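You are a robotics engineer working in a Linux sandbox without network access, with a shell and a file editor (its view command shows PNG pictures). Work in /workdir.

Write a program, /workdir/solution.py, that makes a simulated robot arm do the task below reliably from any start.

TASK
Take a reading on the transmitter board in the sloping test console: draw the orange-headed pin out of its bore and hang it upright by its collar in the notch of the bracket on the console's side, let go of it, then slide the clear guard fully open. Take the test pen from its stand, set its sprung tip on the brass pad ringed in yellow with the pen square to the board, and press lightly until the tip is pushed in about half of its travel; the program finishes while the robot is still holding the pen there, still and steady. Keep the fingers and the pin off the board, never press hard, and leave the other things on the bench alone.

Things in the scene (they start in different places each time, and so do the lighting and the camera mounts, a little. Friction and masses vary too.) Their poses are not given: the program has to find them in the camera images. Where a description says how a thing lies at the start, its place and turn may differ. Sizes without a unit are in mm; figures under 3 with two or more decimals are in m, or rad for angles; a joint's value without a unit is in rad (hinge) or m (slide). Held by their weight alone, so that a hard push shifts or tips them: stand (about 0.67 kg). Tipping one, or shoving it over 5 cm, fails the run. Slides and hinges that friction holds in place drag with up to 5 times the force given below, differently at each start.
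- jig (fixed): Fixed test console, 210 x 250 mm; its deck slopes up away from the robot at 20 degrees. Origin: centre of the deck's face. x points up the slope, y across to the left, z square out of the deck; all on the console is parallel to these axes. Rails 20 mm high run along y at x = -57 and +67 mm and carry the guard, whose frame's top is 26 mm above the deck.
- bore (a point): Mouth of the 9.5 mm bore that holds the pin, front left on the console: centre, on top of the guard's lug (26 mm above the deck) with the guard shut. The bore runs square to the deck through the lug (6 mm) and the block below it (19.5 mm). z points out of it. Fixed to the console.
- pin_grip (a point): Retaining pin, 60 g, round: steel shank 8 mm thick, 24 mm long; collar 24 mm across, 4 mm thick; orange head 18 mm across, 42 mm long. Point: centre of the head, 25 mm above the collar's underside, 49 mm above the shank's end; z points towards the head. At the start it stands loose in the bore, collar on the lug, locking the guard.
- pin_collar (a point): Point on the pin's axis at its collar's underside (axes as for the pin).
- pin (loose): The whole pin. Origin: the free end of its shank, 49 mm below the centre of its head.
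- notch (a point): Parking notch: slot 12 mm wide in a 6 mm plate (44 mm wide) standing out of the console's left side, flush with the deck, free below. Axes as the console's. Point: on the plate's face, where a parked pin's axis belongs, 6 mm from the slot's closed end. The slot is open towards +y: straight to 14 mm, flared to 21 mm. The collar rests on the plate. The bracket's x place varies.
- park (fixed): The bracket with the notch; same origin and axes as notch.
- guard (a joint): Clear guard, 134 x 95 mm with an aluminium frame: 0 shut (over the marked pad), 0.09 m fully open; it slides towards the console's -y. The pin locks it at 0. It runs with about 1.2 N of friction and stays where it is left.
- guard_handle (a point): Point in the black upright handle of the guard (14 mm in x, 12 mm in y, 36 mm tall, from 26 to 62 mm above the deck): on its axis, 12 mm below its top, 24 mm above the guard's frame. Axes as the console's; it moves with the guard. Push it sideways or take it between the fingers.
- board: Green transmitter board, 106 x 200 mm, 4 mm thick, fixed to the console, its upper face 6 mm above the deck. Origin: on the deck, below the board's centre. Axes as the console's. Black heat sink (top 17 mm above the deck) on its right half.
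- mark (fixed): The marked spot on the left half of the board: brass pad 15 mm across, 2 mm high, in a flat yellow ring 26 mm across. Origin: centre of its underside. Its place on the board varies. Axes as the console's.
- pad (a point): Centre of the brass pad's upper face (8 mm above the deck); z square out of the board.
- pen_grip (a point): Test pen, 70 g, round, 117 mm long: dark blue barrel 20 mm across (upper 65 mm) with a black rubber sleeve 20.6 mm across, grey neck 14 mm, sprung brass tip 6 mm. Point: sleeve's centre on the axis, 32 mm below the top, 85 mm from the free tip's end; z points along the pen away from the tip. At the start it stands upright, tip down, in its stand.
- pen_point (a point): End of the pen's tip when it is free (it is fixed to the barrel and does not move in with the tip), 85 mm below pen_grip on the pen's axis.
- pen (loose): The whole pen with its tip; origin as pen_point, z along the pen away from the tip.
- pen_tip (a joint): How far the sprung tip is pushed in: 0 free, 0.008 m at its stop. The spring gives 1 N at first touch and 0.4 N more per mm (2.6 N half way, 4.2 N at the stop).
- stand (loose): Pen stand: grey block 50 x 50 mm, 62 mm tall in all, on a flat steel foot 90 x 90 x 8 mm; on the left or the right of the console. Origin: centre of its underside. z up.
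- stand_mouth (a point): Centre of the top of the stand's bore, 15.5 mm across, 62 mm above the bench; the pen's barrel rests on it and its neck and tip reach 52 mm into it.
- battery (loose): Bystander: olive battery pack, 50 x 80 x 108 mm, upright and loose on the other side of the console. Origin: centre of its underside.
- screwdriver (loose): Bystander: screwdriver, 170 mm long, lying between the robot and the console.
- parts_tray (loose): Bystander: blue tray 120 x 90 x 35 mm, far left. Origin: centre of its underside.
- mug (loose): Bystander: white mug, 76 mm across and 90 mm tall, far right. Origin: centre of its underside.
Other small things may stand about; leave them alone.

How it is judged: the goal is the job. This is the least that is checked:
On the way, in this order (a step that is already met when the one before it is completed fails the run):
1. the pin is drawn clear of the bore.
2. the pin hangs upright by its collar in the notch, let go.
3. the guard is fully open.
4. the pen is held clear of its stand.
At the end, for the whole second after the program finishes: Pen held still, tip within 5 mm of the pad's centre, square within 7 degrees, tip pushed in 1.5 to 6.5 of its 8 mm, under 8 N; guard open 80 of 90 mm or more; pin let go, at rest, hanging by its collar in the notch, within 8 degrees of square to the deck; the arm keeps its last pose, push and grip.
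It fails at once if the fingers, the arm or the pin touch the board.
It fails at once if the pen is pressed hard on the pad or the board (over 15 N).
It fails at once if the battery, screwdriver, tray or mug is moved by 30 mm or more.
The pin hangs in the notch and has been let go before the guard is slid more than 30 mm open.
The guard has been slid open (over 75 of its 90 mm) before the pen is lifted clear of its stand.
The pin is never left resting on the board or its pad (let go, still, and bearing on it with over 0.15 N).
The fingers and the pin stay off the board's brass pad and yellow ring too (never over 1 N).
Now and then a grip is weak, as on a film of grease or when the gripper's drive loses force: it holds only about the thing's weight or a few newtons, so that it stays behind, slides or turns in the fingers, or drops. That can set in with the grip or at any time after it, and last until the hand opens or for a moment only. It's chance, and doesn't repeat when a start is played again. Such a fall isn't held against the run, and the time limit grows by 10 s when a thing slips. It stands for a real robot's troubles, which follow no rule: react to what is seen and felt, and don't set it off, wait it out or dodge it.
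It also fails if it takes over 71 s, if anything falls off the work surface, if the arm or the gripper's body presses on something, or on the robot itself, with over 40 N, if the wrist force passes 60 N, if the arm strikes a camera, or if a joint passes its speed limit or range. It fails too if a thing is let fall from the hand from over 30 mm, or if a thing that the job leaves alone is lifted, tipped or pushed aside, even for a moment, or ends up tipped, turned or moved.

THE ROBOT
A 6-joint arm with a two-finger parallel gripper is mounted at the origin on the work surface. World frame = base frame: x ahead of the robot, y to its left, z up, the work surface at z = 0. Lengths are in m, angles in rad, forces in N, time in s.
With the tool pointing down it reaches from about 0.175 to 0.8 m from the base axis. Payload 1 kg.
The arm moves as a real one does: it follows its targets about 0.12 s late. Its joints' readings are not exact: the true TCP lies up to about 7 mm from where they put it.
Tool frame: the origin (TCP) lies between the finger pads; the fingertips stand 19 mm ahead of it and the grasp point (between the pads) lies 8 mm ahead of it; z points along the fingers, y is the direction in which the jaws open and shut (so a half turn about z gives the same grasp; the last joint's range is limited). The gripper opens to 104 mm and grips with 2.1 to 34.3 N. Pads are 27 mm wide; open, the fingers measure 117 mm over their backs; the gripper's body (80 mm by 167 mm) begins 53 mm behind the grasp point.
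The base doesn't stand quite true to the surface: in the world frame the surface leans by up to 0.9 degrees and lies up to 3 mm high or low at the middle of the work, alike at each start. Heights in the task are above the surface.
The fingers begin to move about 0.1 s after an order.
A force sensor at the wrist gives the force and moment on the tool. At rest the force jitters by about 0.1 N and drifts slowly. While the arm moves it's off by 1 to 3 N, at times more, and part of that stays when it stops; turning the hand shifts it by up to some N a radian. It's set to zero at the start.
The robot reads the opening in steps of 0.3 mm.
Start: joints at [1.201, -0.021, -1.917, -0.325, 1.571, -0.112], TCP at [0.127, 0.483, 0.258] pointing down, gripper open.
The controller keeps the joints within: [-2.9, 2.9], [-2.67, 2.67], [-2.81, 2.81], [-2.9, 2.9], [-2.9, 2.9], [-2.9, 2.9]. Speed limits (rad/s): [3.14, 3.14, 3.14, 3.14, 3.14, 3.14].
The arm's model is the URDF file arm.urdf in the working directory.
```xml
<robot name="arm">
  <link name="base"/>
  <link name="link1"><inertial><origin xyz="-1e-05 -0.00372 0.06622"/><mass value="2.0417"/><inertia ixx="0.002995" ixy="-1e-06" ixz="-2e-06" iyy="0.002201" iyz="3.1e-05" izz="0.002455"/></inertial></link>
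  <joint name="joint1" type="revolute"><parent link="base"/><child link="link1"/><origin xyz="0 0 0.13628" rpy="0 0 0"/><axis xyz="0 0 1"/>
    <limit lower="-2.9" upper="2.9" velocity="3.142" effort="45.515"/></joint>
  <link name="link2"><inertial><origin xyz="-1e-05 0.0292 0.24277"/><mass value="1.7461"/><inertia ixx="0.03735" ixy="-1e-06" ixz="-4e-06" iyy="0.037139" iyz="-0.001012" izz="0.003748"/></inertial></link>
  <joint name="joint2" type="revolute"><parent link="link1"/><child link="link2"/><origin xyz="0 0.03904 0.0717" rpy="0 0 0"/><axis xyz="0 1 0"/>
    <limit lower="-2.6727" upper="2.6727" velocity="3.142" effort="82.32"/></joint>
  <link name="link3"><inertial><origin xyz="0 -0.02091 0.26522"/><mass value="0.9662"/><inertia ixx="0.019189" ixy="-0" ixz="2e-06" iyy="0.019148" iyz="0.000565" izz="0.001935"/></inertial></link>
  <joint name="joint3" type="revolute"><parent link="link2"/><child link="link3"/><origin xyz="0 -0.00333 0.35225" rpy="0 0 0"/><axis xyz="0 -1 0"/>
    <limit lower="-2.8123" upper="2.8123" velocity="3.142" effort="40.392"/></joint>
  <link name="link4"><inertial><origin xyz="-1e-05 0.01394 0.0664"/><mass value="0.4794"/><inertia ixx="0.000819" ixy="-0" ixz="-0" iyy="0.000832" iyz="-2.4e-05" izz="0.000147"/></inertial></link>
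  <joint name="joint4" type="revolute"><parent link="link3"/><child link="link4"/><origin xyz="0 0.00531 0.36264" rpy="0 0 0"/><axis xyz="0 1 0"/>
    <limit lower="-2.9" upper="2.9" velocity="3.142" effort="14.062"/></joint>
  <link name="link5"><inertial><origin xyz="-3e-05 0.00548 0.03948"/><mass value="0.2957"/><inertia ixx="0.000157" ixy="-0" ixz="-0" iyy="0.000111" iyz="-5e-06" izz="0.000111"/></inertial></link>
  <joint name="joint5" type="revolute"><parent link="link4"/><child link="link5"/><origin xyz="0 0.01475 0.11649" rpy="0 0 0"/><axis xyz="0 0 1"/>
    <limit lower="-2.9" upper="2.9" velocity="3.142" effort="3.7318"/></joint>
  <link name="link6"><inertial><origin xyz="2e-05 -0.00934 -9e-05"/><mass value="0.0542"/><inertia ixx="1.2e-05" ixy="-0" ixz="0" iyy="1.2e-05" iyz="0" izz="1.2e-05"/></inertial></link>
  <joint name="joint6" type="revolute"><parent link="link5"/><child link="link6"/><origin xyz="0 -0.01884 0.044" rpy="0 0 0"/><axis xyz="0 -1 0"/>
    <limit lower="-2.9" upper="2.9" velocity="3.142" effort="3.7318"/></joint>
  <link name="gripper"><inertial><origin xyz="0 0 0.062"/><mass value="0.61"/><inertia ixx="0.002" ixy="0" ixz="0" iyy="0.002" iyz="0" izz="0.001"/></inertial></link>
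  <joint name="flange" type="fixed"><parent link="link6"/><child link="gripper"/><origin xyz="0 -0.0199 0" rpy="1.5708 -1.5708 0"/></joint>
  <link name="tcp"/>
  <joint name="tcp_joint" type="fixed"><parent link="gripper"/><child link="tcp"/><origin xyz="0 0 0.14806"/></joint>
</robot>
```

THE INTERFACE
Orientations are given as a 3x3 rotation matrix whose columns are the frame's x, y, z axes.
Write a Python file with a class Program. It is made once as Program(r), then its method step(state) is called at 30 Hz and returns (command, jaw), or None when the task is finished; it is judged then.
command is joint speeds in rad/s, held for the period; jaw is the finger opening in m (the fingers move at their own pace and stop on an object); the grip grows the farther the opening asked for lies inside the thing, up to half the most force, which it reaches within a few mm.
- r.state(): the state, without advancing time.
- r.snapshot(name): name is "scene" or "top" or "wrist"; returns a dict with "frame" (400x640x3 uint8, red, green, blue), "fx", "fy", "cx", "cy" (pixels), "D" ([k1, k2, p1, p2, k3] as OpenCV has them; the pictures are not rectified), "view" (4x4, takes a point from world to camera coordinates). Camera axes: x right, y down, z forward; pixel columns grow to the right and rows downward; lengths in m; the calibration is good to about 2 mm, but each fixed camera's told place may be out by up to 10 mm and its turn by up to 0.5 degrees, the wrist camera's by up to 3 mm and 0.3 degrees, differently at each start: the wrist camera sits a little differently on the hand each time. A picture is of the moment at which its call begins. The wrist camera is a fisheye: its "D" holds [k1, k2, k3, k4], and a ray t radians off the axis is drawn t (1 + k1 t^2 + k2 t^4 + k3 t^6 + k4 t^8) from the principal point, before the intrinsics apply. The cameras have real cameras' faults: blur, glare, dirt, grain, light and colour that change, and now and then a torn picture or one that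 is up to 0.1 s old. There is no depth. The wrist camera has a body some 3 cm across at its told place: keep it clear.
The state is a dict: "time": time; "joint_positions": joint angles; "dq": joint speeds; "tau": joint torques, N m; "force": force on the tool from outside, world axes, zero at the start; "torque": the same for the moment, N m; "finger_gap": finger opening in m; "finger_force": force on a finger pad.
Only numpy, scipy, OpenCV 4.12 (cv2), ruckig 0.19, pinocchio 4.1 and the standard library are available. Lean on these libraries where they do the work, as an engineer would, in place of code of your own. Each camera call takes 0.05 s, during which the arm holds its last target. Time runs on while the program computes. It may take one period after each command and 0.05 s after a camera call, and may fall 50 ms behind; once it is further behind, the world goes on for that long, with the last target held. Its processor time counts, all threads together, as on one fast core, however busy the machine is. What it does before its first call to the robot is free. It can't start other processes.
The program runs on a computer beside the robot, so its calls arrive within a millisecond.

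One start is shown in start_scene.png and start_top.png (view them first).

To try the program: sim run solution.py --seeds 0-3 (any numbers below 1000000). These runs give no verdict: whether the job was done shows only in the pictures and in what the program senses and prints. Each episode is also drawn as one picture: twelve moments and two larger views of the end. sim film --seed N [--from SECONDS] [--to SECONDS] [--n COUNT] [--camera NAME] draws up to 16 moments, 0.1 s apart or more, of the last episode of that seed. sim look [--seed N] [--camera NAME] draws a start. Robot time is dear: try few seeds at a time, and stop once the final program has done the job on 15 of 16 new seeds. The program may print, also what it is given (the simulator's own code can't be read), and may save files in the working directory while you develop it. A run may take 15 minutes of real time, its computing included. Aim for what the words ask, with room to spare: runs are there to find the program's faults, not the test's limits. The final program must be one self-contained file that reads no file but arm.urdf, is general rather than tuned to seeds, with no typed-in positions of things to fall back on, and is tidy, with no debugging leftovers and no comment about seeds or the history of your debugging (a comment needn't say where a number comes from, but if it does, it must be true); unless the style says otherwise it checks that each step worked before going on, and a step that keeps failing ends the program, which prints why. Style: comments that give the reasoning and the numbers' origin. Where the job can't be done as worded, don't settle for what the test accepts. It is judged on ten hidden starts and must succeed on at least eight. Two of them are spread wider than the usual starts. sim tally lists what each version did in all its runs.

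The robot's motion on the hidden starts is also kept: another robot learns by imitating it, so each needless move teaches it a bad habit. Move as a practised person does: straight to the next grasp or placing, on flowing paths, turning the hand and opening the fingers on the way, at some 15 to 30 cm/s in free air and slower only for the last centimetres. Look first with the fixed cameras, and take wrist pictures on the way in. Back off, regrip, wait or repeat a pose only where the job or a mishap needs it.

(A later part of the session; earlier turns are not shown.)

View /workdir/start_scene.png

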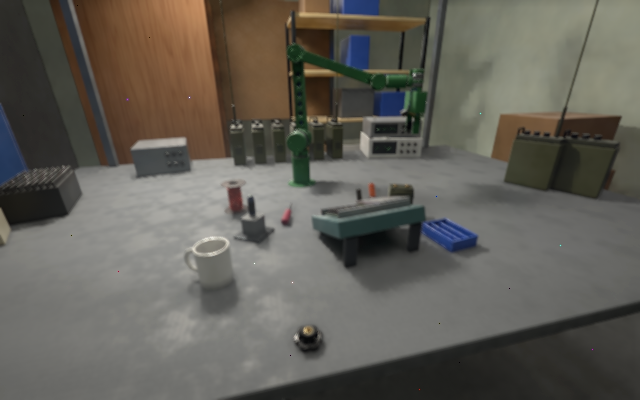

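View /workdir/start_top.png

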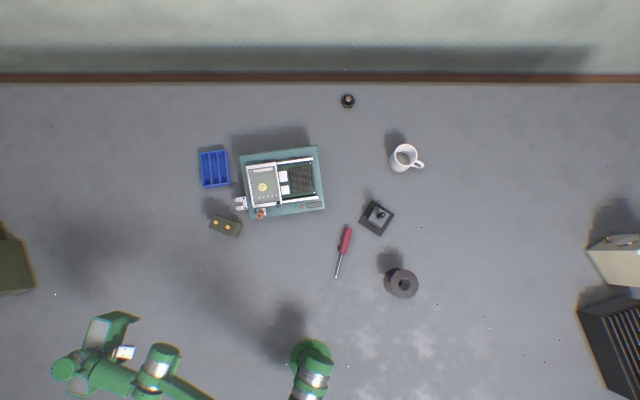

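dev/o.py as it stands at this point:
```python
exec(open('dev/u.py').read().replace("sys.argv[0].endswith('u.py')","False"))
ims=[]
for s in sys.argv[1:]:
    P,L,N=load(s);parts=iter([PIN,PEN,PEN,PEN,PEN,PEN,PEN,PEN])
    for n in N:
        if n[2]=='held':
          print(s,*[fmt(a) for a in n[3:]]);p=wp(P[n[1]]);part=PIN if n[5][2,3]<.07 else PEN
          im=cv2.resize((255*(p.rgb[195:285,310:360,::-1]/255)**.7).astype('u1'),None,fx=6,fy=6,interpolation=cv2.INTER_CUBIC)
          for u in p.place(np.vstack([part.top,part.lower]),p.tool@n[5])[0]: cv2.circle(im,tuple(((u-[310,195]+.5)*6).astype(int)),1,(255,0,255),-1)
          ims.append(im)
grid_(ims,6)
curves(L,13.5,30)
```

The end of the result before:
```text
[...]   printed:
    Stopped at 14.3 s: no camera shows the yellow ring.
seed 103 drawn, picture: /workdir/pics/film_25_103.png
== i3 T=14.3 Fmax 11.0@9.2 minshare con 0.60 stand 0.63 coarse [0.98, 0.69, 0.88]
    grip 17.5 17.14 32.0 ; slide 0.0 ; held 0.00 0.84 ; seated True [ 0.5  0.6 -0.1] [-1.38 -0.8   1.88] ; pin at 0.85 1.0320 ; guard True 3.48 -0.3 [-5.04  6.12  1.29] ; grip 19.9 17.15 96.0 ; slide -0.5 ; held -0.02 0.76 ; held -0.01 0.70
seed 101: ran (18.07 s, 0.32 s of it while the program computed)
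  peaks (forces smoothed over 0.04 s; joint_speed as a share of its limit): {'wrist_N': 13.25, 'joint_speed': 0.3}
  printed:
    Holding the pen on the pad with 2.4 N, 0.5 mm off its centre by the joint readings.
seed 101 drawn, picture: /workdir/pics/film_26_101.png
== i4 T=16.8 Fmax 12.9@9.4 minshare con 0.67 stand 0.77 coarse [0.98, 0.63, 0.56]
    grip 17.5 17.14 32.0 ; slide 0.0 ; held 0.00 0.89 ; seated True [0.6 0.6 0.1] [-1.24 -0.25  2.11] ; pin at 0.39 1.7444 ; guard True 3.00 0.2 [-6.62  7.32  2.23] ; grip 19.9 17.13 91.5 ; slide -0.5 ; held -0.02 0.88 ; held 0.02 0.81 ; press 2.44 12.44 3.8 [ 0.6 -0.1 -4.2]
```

```bash
cd /workdir; cat > dev/o.py <<'E'
exec(open('dev/u.py').read().replace("sys.argv[0].endswith('u.py')","False"))
for s in sys.argv[1:]:
    P,L,N=load(s);pr=Program(None);out=[]
    for n in N:
        if n[2] in('see','console'):
            p=wp(P[n[1]]) if n[2]=='see' else Picture(P[n[1]]);T=n[4] if n[2]=='see' else n[3]
            sp=Spot(ring_outline(),pr.pad.places);sp.update(p,T);pr.pad.update(p,T,1 if n[2]=='see' else .3)
            out.append('%s %.2f/%.2f'%((sp.place()[:2]*1e3).round(),sp.evidence.max()**.25,sp.evidence[~sp.near_best(.008)].max()**.25))
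    print(s,*out,pr.pad.found(),pr.pad.place()*1e3)
    if s=='i3': sheet(P);notes([n for n in N if n[2]=='see'])
E
python dev/o.py i3 103 0 11 106; grep -c '' dev/p_*.py; grep -n '^class\|^def' solution.py | awk -F'[ (:]' '{print $3}' | sort | uniq -d
```

View /workdir/dev/m.png

```text
i3 [15. 57.] 0.93/0.60 [18. 44.] 0.62/0.59 [-29.  76.] 0.46/0.45 [-19.  41.] 0.37/0.36 [17. 61.] 0.44/0.42 [16. 60.] 0.57/0.40 [12. 59.] 0.70/0.68 [16. 60.] 0.72/0.67 True [16.22 58.62  8.  ]
2.53 2 see 0.6891 [597.3 -49.5  94.7][ 13.74 -20.67  -0.9 ] [-22.9 145.    0. ] [16.8 52.8  8. ]
3.05 3 see 0.7548 [598.7 -55.5  93.9][ 13.2  -20.75  -0.84] [-22.9 145.    0. ] [16.8 52.8  8. ]
3.37 4 see 0.6963 [598.2 -55.6  93.9][ 13.23 -20.64  -0.87] [-22.9 145.    0. ] [16.8 52.8  8. ]
5.22 7 see 0.6753 [598.7 -55.2  94.7][ 13.08 -20.6   -0.98] [-23.1 145.    0. ] [16.1 52.7  8. ]
9.15 9 see 0.6658 [597.3 -55.9  93. ][ 13.08 -20.37  -0.79] [-23.1 145.    0. ] [15.  60.3  8. ]
13.82 15 see 0.5994 [599.1 -54.1  94.6][ 13.06 -20.52  -1.01] [-23.1 145.    0. ] [14.8 60.   8. ]
14.27 16 see 0.6693 [598.6 -55.5  94.2][ 13.14 -20.56  -1.05] [-23.1 145.    0. ] [14.8 60.1  8. ]
103 [15. 57.] 0.93/0.60 [18. 44.] 0.62/0.60 [-29.  77.] 0.44/0.44 [-18.  41.] 0.38/0.36 [16. 61.] 0.45/0.43 [16. 60.] 0.58/0.42 [14. 59.] 0.71/0.71 [12. 55.] 0.73/0.53 True [15.79 55.3   8.  ]
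0 [-15.  75.] 0.87/0.56 [44. 90.] 0.10/0.08 [43. 89.] 0.03/0.01 [33. 87.] 0.03/0.02 [-30.  85.] 0.27/0.25 [-33.  83.] 0.24/0.24 [10. 86.] 0.23/0.23 [46. 33.] 0.43/0.39 [-36.  30.] 0.44/0.44 [-36.  24.] 0.42/0.41 [-19.  37.] 0.50/0.47 [-20.  67.] 0.50/0.42 True [-15.    75.06   8.  ]
11 [-9. 74.] 0.39/0.31 [-35.  24.] 0.18/0.13 [-17.  35.] 0.44/0.36 [-14.  73.] 0.69/0.42 [-14.  73.] 0.69/0.45 [34. 85.] 0.36/0.31 [-34.  86.] 0.26/0.23 [34. 87.] 0.36/0.32 [-14.  76.] 0.96/0.49 [-18.  47.] 0.42/0.37 [18. 52.] 0.35/0.32 [-15.  87.] 0.47/0.43 [-12.  86.] 0.40/0.38 True [-13.87  74.97   8.  ]
106 [-13.  78.] 0.94/0.59 [-11.  77.] 0.76/0.59 [-9. 80.] 0.68/0.58 [-10.  79.] 0.62/0.43 [-9. 78.] 0.62/0.58 [-12.  79.] 0.71/0.52 [-13.  74.] 0.71/0.67 [-12.  79.] 0.79/0.56 True [-10.72  78.84   8.  ]
dev/p_head.py:18
dev/p_task.py:457
dev/p_track.py:274
dev/p_vision.py:410
```

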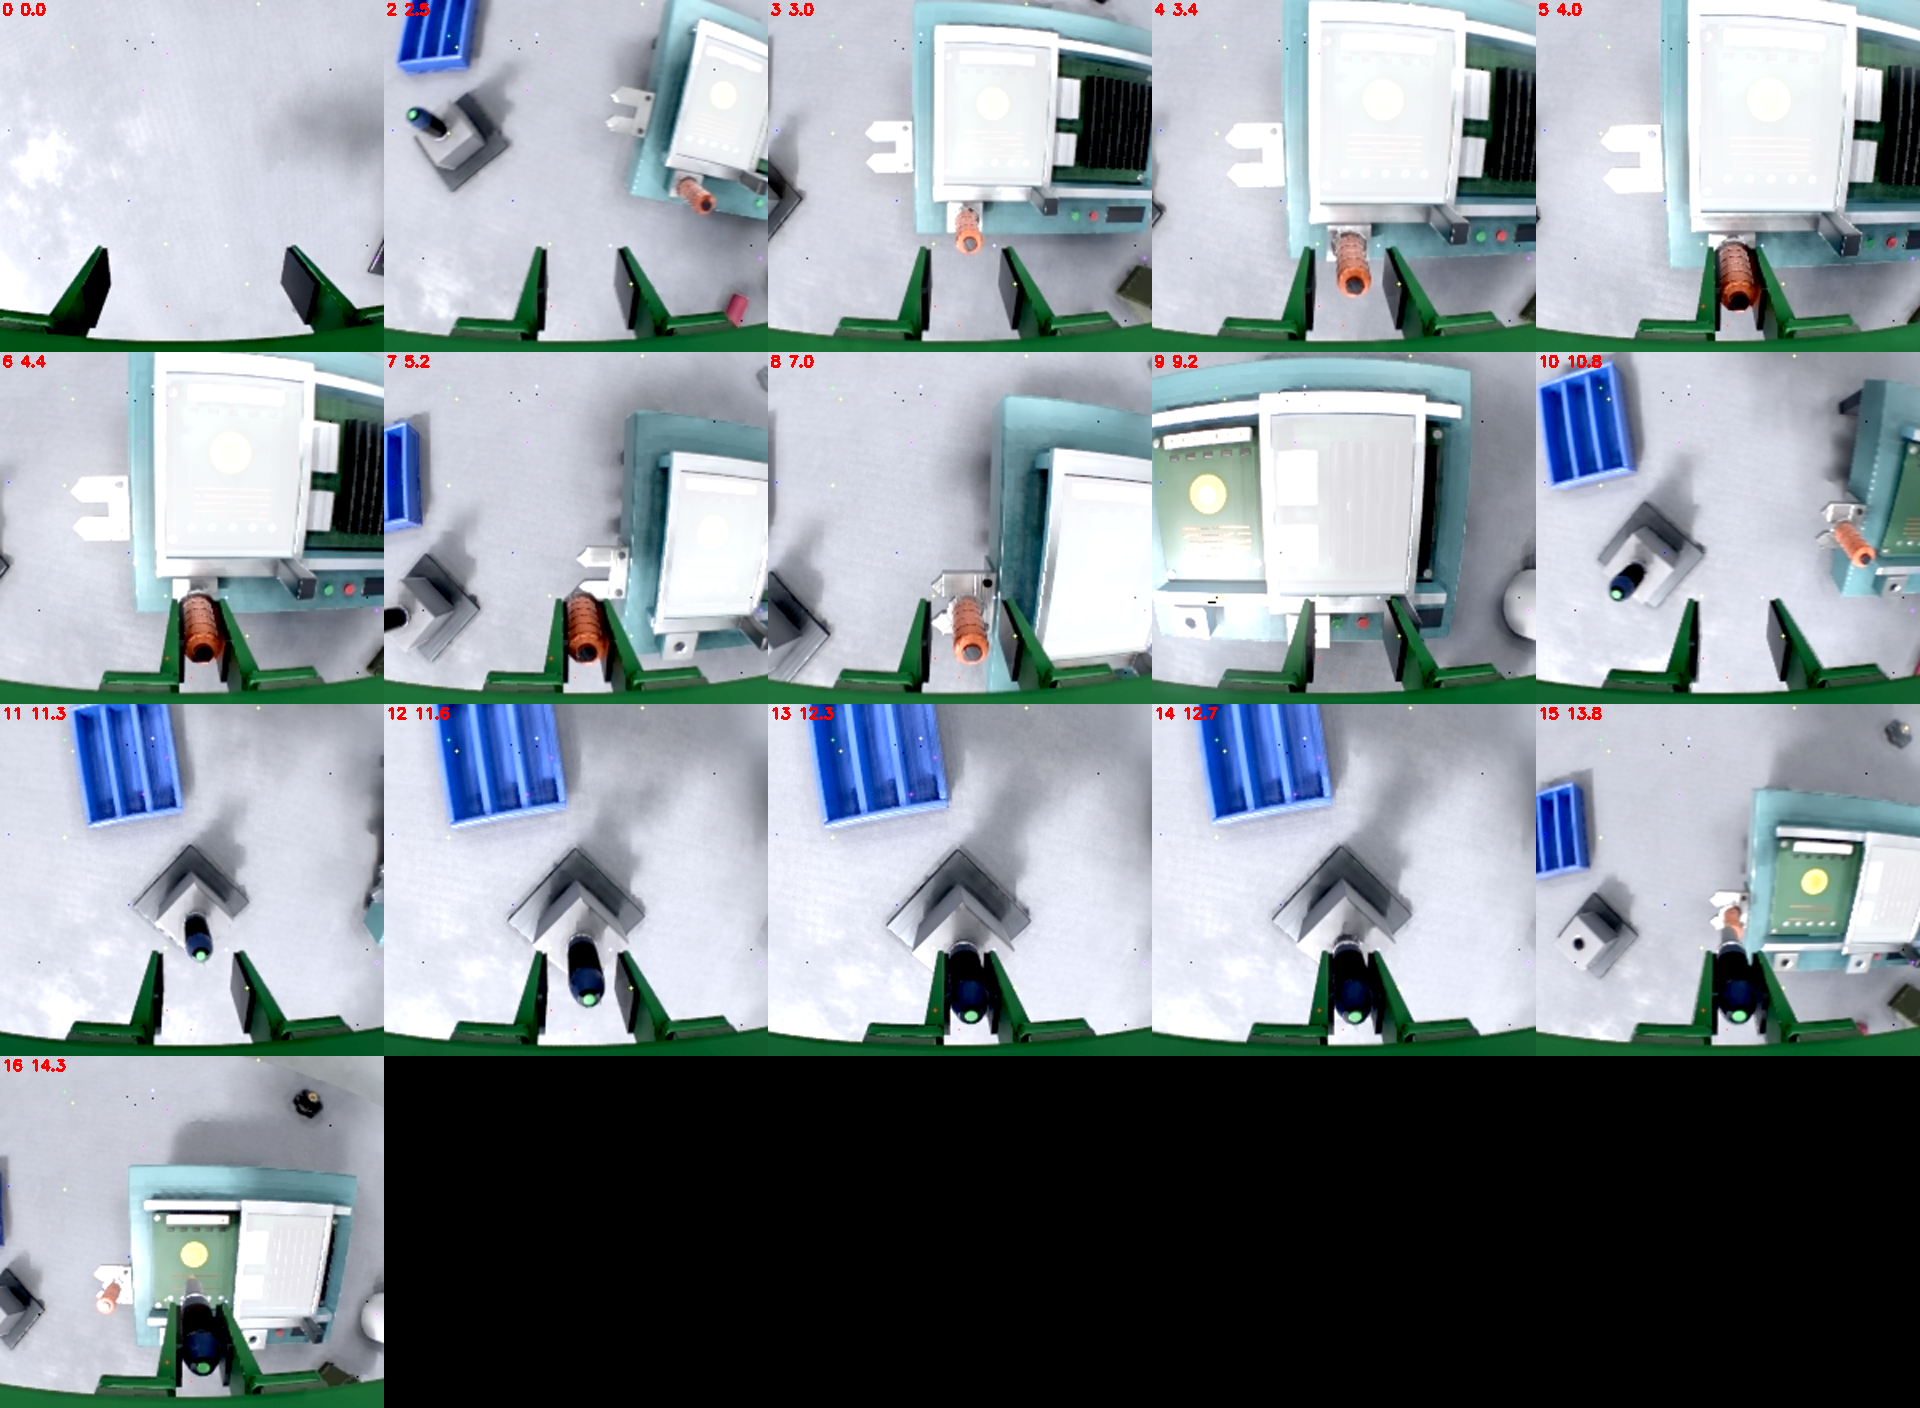

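```bash
cd /workdir; cat > dev/o.py <<'E'
exec(open('dev/u.py').read().replace("sys.argv[0].endswith('u.py')","False"))
R=lambda look:circle(-2*MM*Z,13*MM,look)
opts={'Y':R(YELLOW),'B':R(BRIGHT),'BY':np.vstack([R(BRIGHT),R(YELLOW)[::2]])}
pl=Program(None).pad.places
for s in sys.argv[1:]:
    P,L,N=load(s);V=[]
    for n in N:
        if n[2]=='console' and P[n[1]]['name']=='top' and n[4]>.35: V.append((Picture(P[n[1]]),n[3],.3))
        if n[2]=='see':
            p=wp(P[n[1]]);t=n[0];tr=Track(n[4],covariance(3,1),.25);T=tr.update(p,lambda e:console_outline(e,.09*(t>8.6),t<4.3))
            if T is not None:V.append((p,T,1))
    for k,ol in opts.items():
        A=Spot(ol,pl);out=[]
        for p,T,w in V:
            sp=Spot(ol,pl);sp.update(p,T);A.update(p,T,w);out.append((sp.place()[:2]*1e3,sp.evidence.max()**.25))
        c=A.place()[:2]*1e3
        print(s,k.ljust(2),c.round(1),'%5.1f |'%(A.evidence.max()/A.evidence[~A.near_best(.008)].max()),' '.join('%4.1f(%.2f)'%(norm(a-c),b) for a,b in out))
E
python dev/o.py i3 0 6 11 13 14 100 101 102 103 104 105 106 107
```

```text
i3 Y  [14.8 60.1]   1.3 |  3.1(0.93)  8.7(0.62) 46.3(0.46) 38.5(0.37)  1.5(0.44)  1.0(0.57)  3.5(0.69)  0.8(0.72)
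i3 B  [14.2 57.2] 102.0 |  0.4(0.96)  0.9(0.80)  0.7(0.72)  0.9(0.62)  0.6(0.35)  1.0(1.07)  1.7(1.00)  0.3(1.13)
i3 BY [14. 57.]  39.0 |  0.5(0.95)  1.9(0.50)  0.8(0.38)  1.0(0.33) 42.6(0.31)  1.4(0.79)  1.5(0.83)  0.2(0.91)
0 Y  [-15.   75.1]   1.4 |  0.1(0.87) 54.4(0.22) 60.9(0.03) 56.1(0.03) 18.5(0.27) 21.0(0.25) 26.8(0.23) 74.2(0.43) 50.7(0.45) 55.6(0.42) 38.1(0.50)  8.8(0.50)
0 B  [-13.9  73.4]  16.7 |  1.0(0.76) 53.8(0.22) 59.8(0.06) 58.0(0.06) 61.2(0.29) 12.6(0.23) 18.5(0.23) 42.9(0.26) 27.5(0.30)  0.1(0.77)  0.2(0.45)  0.2(0.55)
0 BY [-14.2  74.2]   3.6 |  0.5(0.79) 53.8(0.22) 59.4(0.05) 48.5(0.05) 61.1(0.25) 56.1(0.20) 18.6(0.22) 47.0(0.19) 47.6(0.28) 36.6(0.37) 36.9(0.36)  1.3(0.34)
6 Y  [19.2 40.5]   8.4 |  1.1(0.95)  4.3(0.50)  0.7(0.84)  1.8(0.57)  6.1(0.47)  1.9(0.30)  3.0(0.30)  0.6(1.00)  1.8(0.84)  0.4(0.73) 47.5(0.64)  2.3(0.59)
6 B  [19.1 40.2]  44.6 |  1.2(0.88)  0.8(0.79)  0.5(0.99)  0.6(0.82)  0.7(0.60) 65.9(0.25) 67.0(0.27)  0.8(1.07)  1.7(1.05)  0.5(0.89)  0.5(0.72)  0.5(0.55)
6 BY [19.1 40.3]  57.7 |  1.1(0.90)  0.8(0.53)  0.6(0.94)  0.7(0.70)  0.2(0.40) 64.0(0.27) 66.5(0.27)  0.7(1.05)  1.7(0.98)  0.4(0.83)  0.4(0.66)  0.6(0.53)
11 Y  [-13.9  75. ]   9.7 | 38.7(0.45)  2.5(0.70)  2.0(0.69) 48.9(0.36) 22.8(0.26) 49.6(0.36)  0.5(0.96) 28.5(0.42) 39.8(0.35) 12.1(0.46) 10.8(0.40)
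11 B  [-13.6  74.5]  14.1 |  1.8(0.50)  0.8(0.93)  0.7(0.88) 24.4(0.30) 22.6(0.30) 46.1(0.27)  0.8(1.10)  4.5(0.67)  0.5(0.54) 49.4(0.44) 49.6(0.53)
11 BY [-13.7  74.8]  19.9 | 38.8(0.35)  1.1(0.83)  1.0(0.77) 24.2(0.28) 22.5(0.28) 60.5(0.26)  0.6(1.05)  6.3(0.34) 12.2(0.36) 50.0(0.37) 50.0(0.46)
13 Y  [17.4 43. ]  12.2 |  0.8(0.95)  0.7(0.98)  0.5(0.84)  0.9(0.75)  0.9(0.84)  1.2(0.85)  1.2(0.81)  0.9(0.74)  1.1(0.83)  0.5(0.94)  0.7(0.81)  0.8(0.79)
13 B  [17.4 43.1] 198.1 |  0.4(0.89)  0.8(1.13)  0.4(1.15)  0.4(1.11)  0.6(1.10)  0.7(1.08)  0.7(1.06)  0.9(1.11)  1.2(1.05)  0.5(1.10)  0.7(0.90)  0.6(0.79)
13 BY [17.4 43.1] 169.9 |  0.4(0.91)  0.8(1.08)  0.4(1.04)  0.5(0.94)  0.7(1.02)  0.9(1.00)  0.8(0.98)  0.9(0.98)  1.2(0.98)  0.4(1.04)  0.7(0.87)  0.7(0.78)
14 Y  [-12.7  66.4]  19.7 |  0.3(0.98)  1.8(0.74)  0.3(0.85)  0.3(0.83)  0.8(0.73)  0.7(0.75)  0.1(0.71)  1.0(0.89)  0.8(0.78)  0.2(0.90)  0.2(0.76)  0.2(0.71)
14 B  [-12.9  66. ] 188.0 |  0.3(1.04)  0.5(0.99)  0.5(1.10)  0.4(1.02)  0.9(0.96)  0.8(0.92)  1.0(0.93)  1.0(1.08)  0.7(0.97)  0.4(0.99)  0.4(0.91)  0.5(0.84)
14 BY [-12.9  66.1] 218.8 |  0.2(1.02)  0.6(0.90)  0.5(1.01)  0.4(0.95)  1.0(0.87)  0.8(0.85)  0.9(0.83)  0.9(1.02)  0.8(0.90)  0.4(0.96)  0.4(0.86)  0.4(0.79)
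100 Y  [-3.8 64.7]  32.6 |  0.8(0.94)  3.2(0.70)  0.4(1.03)  0.6(1.02)  0.9(1.01)  2.5(0.66)  1.0(0.88)  2.4(0.60)
100 B  [-3.7 65. ] 253.6 |  0.5(0.99)  1.1(1.04)  0.3(1.15)  0.4(1.13)  1.0(1.03)  1.0(1.14)  1.1(1.09)  0.3(1.08)
100 BY [-3.7 64.9] 166.5 |  0.5(0.97)  1.1(0.90)  0.3(1.11)  0.4(1.10)  1.0(1.02)  1.1(0.94)  1.1(1.02)  0.3(0.88)
101 Y  [12.5 60.5]   8.4 |  1.7(1.00) 35.6(0.58)  1.6(0.69)  1.5(0.63) 41.3(0.46)  0.1(0.83)  0.5(0.98)  3.5(0.75)
101 B  [12.2 59.1] 132.5 |  1.0(1.06)  1.9(0.72)  0.4(1.08)  0.8(1.03)  0.8(0.73)  0.8(1.09)  0.8(1.05)  0.7(1.11)
101 BY [12.1 59.5] 128.3 |  1.0(1.04)  2.1(0.43)  0.7(0.77)  1.1(0.71)  1.0(0.24)  0.5(0.98)  0.4(1.03)  0.9(0.93)
102 Y  [-1.7 71.3]  55.4 |  0.1(0.97)  0.5(0.98)  0.4(1.01)  0.6(1.00)  1.2(0.95)  1.3(0.97)  1.0(0.98)  0.6(1.01)
102 B  [-1.5 71.3] 310.0 |  0.2(1.05)  0.6(1.04)  0.4(1.12)  0.5(1.10)  1.1(0.96)  1.1(1.07)  0.9(1.06)  0.5(1.15)
102 BY [-1.6 71.3] 256.2 |  0.2(1.02)  0.5(1.02)  0.4(1.09)  0.5(1.07)  1.2(0.95)  1.1(1.04)  1.0(1.03)  0.5(1.10)
103 Y  [14.1 60. ]   1.4 |  3.2(0.93)  8.9(0.61) 45.9(0.44) 37.9(0.39)  1.9(0.45)  1.8(0.58)  0.6(0.71)  5.0(0.73)
103 B  [14.3 57.3] 114.1 |  0.4(0.96)  0.8(0.79)  0.6(0.72)  0.8(0.62)  0.5(0.35)  0.9(1.08)  1.7(0.99)  0.3(1.12)
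103 BY [14.1 57. ]  40.8 |  0.4(0.95)  2.0(0.51)  0.6(0.37)  0.9(0.33) 42.5(0.30)  1.3(0.78)  1.4(0.83)  0.1(0.94)
104 Y  [ 6.5 70.4]  28.8 |  0.3(0.98)  0.4(0.99)  0.4(1.03)  0.5(1.03)  0.8(0.99)  0.9(0.98)  0.7(1.00)  0.7(0.96)
104 B  [ 6.5 70.3] 517.3 |  0.4(1.00)  0.3(1.08)  0.4(1.16)  0.4(1.14)  0.7(1.03)  0.7(1.10)  0.6(1.11)  0.6(1.15)
104 BY [ 6.5 70.4] 306.5 |  0.3(1.00)  0.3(1.05)  0.4(1.11)  0.5(1.11)  0.8(1.02)  0.7(1.06)  0.6(1.07)  0.7(1.09)
105 Y  [12.6 48.9]   1.9 |  2.5(0.96)  7.9(0.69)  4.4(0.54) 38.0(0.45)  4.6(0.62)  0.4(0.72)  4.4(0.75)  1.5(0.82)
105 B  [14.3 47.8] 130.9 |  0.5(0.99)  0.5(0.89)  0.5(0.98)  0.7(0.90)  0.5(0.94)  1.0(1.10)  0.9(1.01)  0.3(1.10)
105 BY [14. 48.]  46.5 |  0.3(0.98)  1.3(0.61)  1.0(0.55)  1.2(0.47)  0.6(0.60)  0.9(0.92)  1.0(0.91)  0.1(1.00)
106 Y  [-10.7  78.2]   2.3 |  2.2(0.94)  1.8(0.76)  2.4(0.69)  1.3(0.61)  1.3(0.63)  1.8(0.71)  4.5(0.71)  1.6(0.78)
106 B  [-12.4  78.5] 119.0 |  1.0(0.82)  1.5(0.88)  0.3(1.02)  0.5(1.05)  1.5(0.78)  2.0(1.00)  1.2(1.00)  0.8(0.96)
106 BY [-12.5  78.3] 114.4 |  0.6(0.86)  1.5(0.83)  0.4(0.78)  0.6(0.77)  1.6(0.66)  2.2(0.87)  1.2(0.88)  0.8(0.89)
107 Y  [-6.3 41.3]  82.6 |  0.4(0.96)  0.6(0.98)  0.2(1.05)  0.4(1.04)  0.4(0.81)  1.2(1.03)  1.7(1.02)  0.1(0.99)
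107 B  [-6.2 41.2] 137.7 |  1.1(0.87)  0.4(1.07)  0.3(1.07)  0.5(1.06)  0.5(1.04)  1.2(1.10)  1.6(1.12)  0.1(1.02)
107 BY [-6.2 41.2] 146.8 |  0.9(0.90)  0.5(1.04)  0.2(1.06)  0.5(1.05)  0.6(0.96)  1.2(1.07)  1.7(1.09)  0.1(1.01)
```

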